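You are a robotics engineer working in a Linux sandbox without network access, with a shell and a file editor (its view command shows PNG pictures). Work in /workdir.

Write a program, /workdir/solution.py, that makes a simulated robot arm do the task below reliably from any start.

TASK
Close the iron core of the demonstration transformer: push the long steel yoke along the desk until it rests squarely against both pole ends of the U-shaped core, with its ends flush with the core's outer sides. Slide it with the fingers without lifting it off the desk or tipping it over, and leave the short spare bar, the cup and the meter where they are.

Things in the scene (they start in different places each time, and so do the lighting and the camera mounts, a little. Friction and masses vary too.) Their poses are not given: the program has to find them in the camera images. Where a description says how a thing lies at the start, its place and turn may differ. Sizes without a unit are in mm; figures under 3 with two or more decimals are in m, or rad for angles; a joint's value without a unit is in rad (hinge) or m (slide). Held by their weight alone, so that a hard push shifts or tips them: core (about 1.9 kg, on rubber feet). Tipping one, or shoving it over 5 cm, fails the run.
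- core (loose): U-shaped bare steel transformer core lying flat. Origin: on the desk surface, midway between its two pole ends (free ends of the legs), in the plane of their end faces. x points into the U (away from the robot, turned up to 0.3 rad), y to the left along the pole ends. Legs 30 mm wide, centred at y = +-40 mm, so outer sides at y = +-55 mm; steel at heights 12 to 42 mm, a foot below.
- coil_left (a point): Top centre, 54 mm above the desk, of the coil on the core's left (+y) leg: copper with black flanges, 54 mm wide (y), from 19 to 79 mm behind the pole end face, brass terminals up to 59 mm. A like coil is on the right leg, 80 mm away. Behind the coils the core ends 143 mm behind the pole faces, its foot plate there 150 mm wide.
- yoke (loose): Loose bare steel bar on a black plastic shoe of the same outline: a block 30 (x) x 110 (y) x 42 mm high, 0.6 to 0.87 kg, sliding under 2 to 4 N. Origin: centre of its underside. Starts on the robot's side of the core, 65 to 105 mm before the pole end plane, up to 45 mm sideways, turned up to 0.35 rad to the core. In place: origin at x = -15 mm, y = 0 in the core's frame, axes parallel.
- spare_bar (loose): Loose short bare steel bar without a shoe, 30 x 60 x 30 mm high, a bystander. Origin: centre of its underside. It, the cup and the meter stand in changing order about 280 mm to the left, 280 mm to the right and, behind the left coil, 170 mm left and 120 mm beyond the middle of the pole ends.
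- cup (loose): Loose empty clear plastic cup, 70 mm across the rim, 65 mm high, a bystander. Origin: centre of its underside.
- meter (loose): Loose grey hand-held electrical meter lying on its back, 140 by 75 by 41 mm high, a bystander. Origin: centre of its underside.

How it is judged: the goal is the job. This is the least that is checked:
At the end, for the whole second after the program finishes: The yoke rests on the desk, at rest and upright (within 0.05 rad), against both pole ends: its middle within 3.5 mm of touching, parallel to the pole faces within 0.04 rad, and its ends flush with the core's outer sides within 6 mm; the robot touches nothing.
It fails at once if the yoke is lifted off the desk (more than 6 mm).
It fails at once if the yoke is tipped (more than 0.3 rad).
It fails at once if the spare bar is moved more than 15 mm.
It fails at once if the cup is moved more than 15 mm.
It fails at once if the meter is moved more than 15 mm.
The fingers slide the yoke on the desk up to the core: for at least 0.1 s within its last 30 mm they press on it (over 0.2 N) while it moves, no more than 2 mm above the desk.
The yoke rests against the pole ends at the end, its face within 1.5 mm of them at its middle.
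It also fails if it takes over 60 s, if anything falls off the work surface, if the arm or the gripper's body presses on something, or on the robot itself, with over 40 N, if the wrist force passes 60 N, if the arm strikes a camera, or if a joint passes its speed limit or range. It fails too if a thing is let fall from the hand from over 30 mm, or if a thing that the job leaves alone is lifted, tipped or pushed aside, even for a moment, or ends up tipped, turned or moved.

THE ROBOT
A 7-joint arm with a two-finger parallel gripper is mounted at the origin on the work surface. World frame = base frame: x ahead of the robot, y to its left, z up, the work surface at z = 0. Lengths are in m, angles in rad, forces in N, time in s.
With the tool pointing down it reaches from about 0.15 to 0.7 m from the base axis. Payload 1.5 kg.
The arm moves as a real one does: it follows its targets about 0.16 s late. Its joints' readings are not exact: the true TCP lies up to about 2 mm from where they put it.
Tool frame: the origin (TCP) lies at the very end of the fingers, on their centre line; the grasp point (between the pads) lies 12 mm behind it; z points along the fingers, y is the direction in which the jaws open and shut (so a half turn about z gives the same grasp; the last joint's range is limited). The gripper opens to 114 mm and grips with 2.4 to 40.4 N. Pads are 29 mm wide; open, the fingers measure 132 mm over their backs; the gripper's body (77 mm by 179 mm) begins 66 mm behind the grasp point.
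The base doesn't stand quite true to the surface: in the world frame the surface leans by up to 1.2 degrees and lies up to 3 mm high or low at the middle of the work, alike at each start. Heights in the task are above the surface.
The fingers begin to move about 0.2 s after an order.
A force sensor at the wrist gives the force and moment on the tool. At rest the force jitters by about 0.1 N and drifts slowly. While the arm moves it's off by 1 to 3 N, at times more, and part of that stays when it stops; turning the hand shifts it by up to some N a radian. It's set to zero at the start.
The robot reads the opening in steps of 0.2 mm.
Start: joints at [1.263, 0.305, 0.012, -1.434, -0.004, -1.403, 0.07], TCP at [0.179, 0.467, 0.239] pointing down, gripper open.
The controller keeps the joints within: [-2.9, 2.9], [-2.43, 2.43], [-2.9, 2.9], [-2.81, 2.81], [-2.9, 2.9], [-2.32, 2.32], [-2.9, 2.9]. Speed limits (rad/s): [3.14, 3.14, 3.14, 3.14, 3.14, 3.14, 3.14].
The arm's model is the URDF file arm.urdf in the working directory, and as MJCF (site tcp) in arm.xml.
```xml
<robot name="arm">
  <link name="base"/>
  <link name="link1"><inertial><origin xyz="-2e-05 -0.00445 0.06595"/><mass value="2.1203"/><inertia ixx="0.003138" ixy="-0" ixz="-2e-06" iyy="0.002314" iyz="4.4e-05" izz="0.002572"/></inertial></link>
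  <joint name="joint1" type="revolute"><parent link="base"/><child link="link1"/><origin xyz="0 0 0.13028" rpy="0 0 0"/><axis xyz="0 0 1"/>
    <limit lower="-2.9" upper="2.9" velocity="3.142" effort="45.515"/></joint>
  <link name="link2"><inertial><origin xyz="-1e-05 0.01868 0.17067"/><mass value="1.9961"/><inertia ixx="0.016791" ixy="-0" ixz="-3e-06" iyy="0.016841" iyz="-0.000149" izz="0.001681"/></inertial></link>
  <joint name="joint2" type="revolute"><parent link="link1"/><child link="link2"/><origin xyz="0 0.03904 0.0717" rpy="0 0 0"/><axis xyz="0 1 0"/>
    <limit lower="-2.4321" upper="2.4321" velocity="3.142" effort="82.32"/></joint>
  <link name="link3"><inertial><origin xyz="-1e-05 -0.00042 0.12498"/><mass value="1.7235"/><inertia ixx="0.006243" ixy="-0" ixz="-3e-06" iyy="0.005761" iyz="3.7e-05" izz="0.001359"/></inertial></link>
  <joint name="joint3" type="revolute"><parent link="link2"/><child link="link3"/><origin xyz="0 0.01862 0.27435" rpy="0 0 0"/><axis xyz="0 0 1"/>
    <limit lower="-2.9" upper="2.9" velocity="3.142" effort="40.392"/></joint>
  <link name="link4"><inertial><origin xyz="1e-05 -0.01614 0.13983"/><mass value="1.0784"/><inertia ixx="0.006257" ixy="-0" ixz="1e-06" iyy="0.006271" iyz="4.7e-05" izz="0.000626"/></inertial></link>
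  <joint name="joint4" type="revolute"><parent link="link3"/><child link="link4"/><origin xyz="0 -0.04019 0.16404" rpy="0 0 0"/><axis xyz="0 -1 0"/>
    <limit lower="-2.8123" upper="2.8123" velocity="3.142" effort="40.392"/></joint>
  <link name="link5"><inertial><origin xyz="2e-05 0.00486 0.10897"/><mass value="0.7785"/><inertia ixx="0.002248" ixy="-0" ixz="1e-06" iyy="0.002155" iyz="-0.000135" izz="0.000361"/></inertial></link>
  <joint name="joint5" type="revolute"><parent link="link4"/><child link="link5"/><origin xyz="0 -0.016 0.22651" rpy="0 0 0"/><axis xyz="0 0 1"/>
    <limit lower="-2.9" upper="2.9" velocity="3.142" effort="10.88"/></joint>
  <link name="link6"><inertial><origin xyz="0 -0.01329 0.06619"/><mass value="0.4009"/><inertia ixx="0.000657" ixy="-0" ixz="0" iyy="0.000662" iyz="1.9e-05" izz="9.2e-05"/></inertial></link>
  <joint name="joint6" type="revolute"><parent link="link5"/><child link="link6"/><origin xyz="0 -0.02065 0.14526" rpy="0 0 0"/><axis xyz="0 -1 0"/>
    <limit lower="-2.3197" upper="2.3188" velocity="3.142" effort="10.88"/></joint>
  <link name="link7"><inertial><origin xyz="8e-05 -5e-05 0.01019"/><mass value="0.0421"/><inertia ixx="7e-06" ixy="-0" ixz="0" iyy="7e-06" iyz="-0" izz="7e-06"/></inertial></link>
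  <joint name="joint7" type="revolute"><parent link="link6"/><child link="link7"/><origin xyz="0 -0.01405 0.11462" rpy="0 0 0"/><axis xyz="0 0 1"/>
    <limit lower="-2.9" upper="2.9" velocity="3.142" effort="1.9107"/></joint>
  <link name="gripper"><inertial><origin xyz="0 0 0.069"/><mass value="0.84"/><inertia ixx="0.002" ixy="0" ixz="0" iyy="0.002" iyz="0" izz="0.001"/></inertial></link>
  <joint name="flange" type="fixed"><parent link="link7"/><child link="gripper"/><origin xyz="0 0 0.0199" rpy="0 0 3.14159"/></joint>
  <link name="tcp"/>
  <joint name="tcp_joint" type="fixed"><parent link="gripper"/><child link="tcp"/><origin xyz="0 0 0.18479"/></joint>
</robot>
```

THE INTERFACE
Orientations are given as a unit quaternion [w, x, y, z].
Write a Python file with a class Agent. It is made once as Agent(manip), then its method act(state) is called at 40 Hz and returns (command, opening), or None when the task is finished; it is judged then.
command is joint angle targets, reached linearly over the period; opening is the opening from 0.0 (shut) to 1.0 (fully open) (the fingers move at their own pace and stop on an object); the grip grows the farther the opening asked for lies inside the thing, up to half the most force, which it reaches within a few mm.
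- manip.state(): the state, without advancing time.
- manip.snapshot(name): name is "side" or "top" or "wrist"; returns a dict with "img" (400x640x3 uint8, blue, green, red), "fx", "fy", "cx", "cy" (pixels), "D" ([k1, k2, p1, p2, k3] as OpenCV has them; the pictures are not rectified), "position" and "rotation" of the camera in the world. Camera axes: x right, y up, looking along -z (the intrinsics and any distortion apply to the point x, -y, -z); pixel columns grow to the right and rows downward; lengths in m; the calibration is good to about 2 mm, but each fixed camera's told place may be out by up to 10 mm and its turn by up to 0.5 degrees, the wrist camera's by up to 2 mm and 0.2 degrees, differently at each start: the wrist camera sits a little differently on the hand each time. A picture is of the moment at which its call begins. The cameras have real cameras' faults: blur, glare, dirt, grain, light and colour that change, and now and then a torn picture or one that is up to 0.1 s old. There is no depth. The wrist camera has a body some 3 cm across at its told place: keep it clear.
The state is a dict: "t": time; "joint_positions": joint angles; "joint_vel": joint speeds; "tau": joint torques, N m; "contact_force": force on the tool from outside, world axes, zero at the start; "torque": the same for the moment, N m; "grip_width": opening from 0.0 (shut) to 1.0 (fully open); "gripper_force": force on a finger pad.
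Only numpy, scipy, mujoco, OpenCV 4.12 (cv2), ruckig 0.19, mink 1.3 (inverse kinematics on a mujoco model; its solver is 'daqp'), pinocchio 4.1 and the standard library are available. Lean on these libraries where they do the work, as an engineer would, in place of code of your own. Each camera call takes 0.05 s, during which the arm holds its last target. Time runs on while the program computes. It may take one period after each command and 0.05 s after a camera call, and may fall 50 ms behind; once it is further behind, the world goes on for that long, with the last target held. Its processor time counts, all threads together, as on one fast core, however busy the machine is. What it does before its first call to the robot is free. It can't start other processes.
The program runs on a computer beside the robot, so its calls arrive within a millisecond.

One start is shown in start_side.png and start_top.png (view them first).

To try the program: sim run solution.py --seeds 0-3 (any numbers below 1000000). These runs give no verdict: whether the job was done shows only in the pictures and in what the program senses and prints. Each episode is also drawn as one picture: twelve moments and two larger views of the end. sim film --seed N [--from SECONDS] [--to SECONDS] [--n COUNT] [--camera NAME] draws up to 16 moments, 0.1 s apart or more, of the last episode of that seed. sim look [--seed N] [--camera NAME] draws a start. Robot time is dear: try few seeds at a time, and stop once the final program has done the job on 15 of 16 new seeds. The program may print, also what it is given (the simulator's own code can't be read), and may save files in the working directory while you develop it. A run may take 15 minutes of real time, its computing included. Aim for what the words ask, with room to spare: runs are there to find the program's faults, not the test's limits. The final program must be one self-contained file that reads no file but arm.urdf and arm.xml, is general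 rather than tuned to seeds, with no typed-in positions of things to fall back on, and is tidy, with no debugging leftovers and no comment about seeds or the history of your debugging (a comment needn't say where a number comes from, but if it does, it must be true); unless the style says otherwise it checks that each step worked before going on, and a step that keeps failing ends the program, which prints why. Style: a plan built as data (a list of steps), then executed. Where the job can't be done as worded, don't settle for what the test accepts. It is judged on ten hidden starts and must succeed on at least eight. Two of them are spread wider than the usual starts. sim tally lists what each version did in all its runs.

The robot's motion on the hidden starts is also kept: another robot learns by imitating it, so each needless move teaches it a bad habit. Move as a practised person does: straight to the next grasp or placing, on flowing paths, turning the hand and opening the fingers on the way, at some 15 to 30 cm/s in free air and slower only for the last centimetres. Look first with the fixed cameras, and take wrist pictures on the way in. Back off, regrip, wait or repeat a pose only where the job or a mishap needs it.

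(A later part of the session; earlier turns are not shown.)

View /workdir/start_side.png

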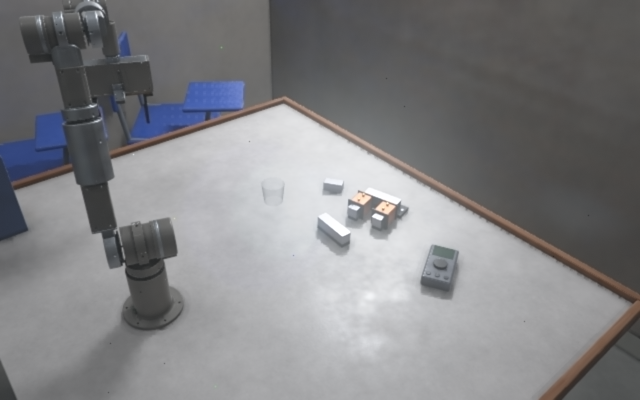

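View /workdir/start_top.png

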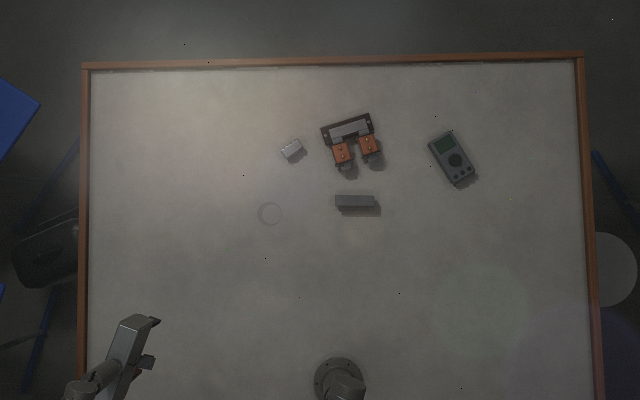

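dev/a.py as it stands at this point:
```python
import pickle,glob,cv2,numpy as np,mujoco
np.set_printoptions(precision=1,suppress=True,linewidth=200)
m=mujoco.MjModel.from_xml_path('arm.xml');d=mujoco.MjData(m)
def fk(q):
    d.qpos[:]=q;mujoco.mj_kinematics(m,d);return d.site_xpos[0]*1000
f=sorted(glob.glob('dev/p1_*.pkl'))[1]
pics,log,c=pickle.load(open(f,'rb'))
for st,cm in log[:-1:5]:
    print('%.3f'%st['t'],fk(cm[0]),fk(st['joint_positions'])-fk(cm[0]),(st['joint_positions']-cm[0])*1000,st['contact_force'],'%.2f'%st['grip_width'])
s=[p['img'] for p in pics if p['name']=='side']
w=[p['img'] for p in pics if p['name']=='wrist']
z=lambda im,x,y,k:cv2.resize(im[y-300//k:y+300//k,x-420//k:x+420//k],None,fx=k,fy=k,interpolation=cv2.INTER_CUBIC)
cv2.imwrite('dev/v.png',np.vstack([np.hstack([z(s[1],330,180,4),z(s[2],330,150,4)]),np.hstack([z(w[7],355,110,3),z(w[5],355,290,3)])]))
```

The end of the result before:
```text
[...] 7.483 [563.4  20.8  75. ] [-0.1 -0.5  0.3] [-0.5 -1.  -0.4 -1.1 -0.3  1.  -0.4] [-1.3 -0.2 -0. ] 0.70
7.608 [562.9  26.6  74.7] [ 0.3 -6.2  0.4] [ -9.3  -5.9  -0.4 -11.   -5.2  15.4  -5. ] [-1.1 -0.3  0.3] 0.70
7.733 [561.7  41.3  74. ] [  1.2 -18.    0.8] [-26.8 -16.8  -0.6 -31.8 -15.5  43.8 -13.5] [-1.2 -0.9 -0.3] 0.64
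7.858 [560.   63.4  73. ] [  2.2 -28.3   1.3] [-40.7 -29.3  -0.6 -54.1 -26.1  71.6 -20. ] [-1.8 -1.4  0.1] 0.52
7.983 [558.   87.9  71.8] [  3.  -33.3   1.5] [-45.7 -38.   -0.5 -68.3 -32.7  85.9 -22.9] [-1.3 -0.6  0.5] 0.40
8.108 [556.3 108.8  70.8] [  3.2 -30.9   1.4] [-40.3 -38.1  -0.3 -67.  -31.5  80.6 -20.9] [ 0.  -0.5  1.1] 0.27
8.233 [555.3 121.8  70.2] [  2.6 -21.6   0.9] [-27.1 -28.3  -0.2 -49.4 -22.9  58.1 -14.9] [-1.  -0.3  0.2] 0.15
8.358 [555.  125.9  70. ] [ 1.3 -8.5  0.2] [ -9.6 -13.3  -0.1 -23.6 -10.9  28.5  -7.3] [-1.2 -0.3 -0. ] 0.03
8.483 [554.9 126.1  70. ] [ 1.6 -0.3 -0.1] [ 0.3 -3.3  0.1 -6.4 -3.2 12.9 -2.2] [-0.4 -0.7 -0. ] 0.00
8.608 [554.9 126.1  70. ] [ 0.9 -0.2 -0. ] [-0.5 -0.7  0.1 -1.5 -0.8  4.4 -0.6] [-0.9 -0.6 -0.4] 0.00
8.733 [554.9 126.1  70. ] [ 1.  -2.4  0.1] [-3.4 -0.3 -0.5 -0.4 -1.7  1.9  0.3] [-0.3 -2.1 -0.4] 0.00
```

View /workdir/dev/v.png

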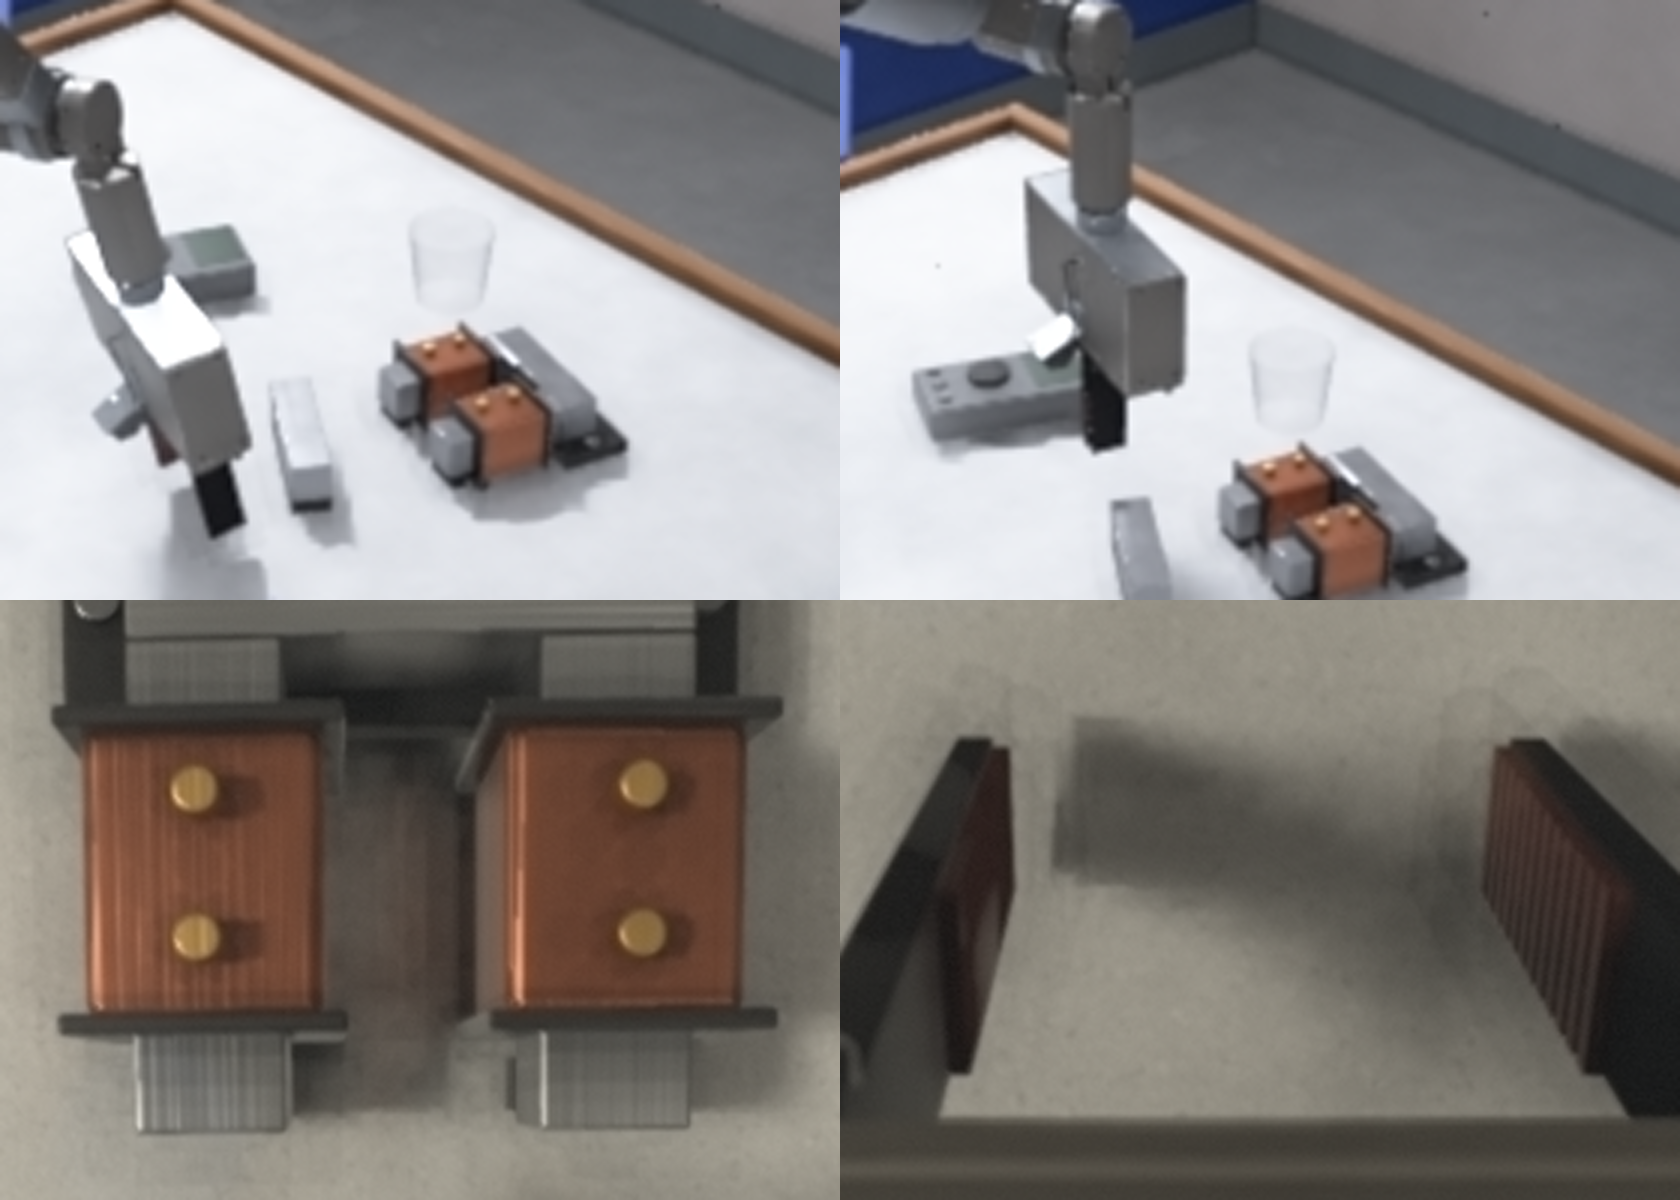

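```bash
cd /workdir; cat > dev/vis.py <<'E'
import cv2, numpy as np
from scipy.spatial.transform import Rotation

def turn(yaw):
    c, s = np.cos(yaw), np.sin(yaw)
    return np.array([[c, -s, 0.0], [s, c, 0.0], [0.0, 0.0, 1.0]])

# A pose on the desk is the array [x, y, z, yaw].
def compose(a, b):
    return np.append(a[:3] + turn(a[3]) @ b[:3], a[3] + b[3])

def relative(a, b):
    return np.append(turn(a[3]).T @ (b[:3] - a[:3]), b[3] - a[3])

class Shape:
    def __init__(self, boxes_mm, spacing=0.006):
        self.boxes = np.array(boxes_mm, float).reshape(-1, 3, 2) / 1000
        pts, dirs = [], []
        for box in self.boxes:
            for axis in range(3):
                length = box[axis, 1] - box[axis, 0]
                n = int(length / spacing)
                u, v = (axis + 1) % 3, (axis + 2) % 3
                for a in box[u]:
                    for b in box[v]:
                        p = np.empty((n, 3))
                        p[:, axis] = box[axis, 0] + length * (np.arange(n) + 0.5) / max(n,1)
                        p[:, u], p[:, v] = a, b
                        pts.append(p); dirs.append(np.tile(np.eye(3)[axis], (n, 1)))
        self.points, self.dirs = np.vstack(pts), np.vstack(dirs)

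class View:
    def __init__(s, shot):
        s.shot=shot
        s.eye=np.array(shot['position'])
        s.R=Rotation.from_quat(shot['rotation'],scalar_first=True).as_matrix()*[1,-1,-1]
        s.K=np.array([[shot['fx'],0,shot['cx']],[0,shot['fy'],shot['cy']],[0,0,1]])
    def project(s,P):
        c=(P-s.eye)@s.R; xy=c[...,:2]/c[...,2:]
        r2=(xy**2).sum(-1,keepdims=True);k=s.shot['D']
        return xy*(1+r2*(k[0]+r2*(k[1]+r2*k[4])))*[s.K[0,0],s.K[1,1]]+s.K[:2,2]
    def back(s,uv,z):
        xy=cv2.undistortPoints(np.array(uv,float).reshape(-1,1,2),s.K,s.shot['D'])[:,0]
        d=np.c_[xy,np.ones(len(xy))]@s.R.T
        return s.eye+d*((z-s.eye[2])/d[:,2])[:,None]
E
cat > dev/a.py <<'E'
import pickle,glob,cv2,numpy as np
from vis import *
from scipy.optimize import least_squares
np.set_printoptions(precision=1,suppress=True,linewidth=200)
pics,log,c=pickle.load(open(sorted(glob.glob('dev/p1_*.pkl'))[1],'rb'))
w=[p for p in pics if p['name']=='wrist'];v=View(w[7])
f=lambda x,y:np.array([355-140+(x+.5)/3-.5,110-100+(y-600+.5)/3-.5])
leg=np.array([f(136,1132),f(291,1131),f(541,1127),f(690,1125)])
L=np.array([[0,.055,.042],[0,.025,.042],[0,-.025,.042],[0,-.055,.042]])
r=least_squares(lambda p:(v.project(L@turn(p[3]).T+p[:3])-leg).ravel(),[c[0],c[1],0,c[2]]);p=r.x;print(p*1000,r.fun)
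for name,pts,zs in [('flange',[(60,1032),(347,1029),(491,1028),(777,1025),(60,1016),(777,1009),(53,724),(53,707),(343,702),(492,700),(782,699),(782,716)],(.054,)),
 ('cu',[(88,1008),(323,1006),(505,1005),(742,1003),(84,735),(745,728)],(.05,.052,.054)),('term',[(196,937),(195,787),(642,933),(644,784)],(.059,)),('back',[(125,636),(695,628)],(.042,.046,.05))]:
  for z in zs: print(name,((v.back([f(*q) for q in pts],z+p[2])-p[:3])@turn(p[3])*1000).tolist().__repr__()[:0],((v.back([f(*q) for q in pts],z+p[2])-p[:3])@turn(p[3])*1000).ravel())
ps=pickle.load(open(sorted(glob.glob('dev/p0_*.pkl'))[0],'rb'));v=View(ps['top'])
f=lambda x,y:np.array([335-70+(x+.5)/6-.5,132-55+(y+.5)/6-.5])
T=np.array([[.034,.04,.059],[.064,.04,.059],[.034,-.04,.059],[.064,-.04,.059]]);t=np.array([f(355,316),f(372,263),f(520,364),f(535,312)])
r=least_squares(lambda p:(v.project(T@turn(p[2]).T+[p[0],p[1],0])-t).ravel(),[.6,0,0]);p=r.x;print(r.fun)
for pts,z in [([(350,103),(642,187),(612,295),(319,210)],.008),([(379,136),(599,200),(585,256),(362,195)],.045)]:
  print((v.back([f(*q) for q in pts],z)-[p[0],p[1],0])@turn(p[2])*1000)
E
PYTHONPATH=dev python dev/a.py
```

```text
Traceback (most recent call last):
  File "/workdir/dev/a.py", line 1, in <module>
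    import pickle,glob,cv2,numpy as np
ModuleNotFoundError: No module named 'cv2'
```

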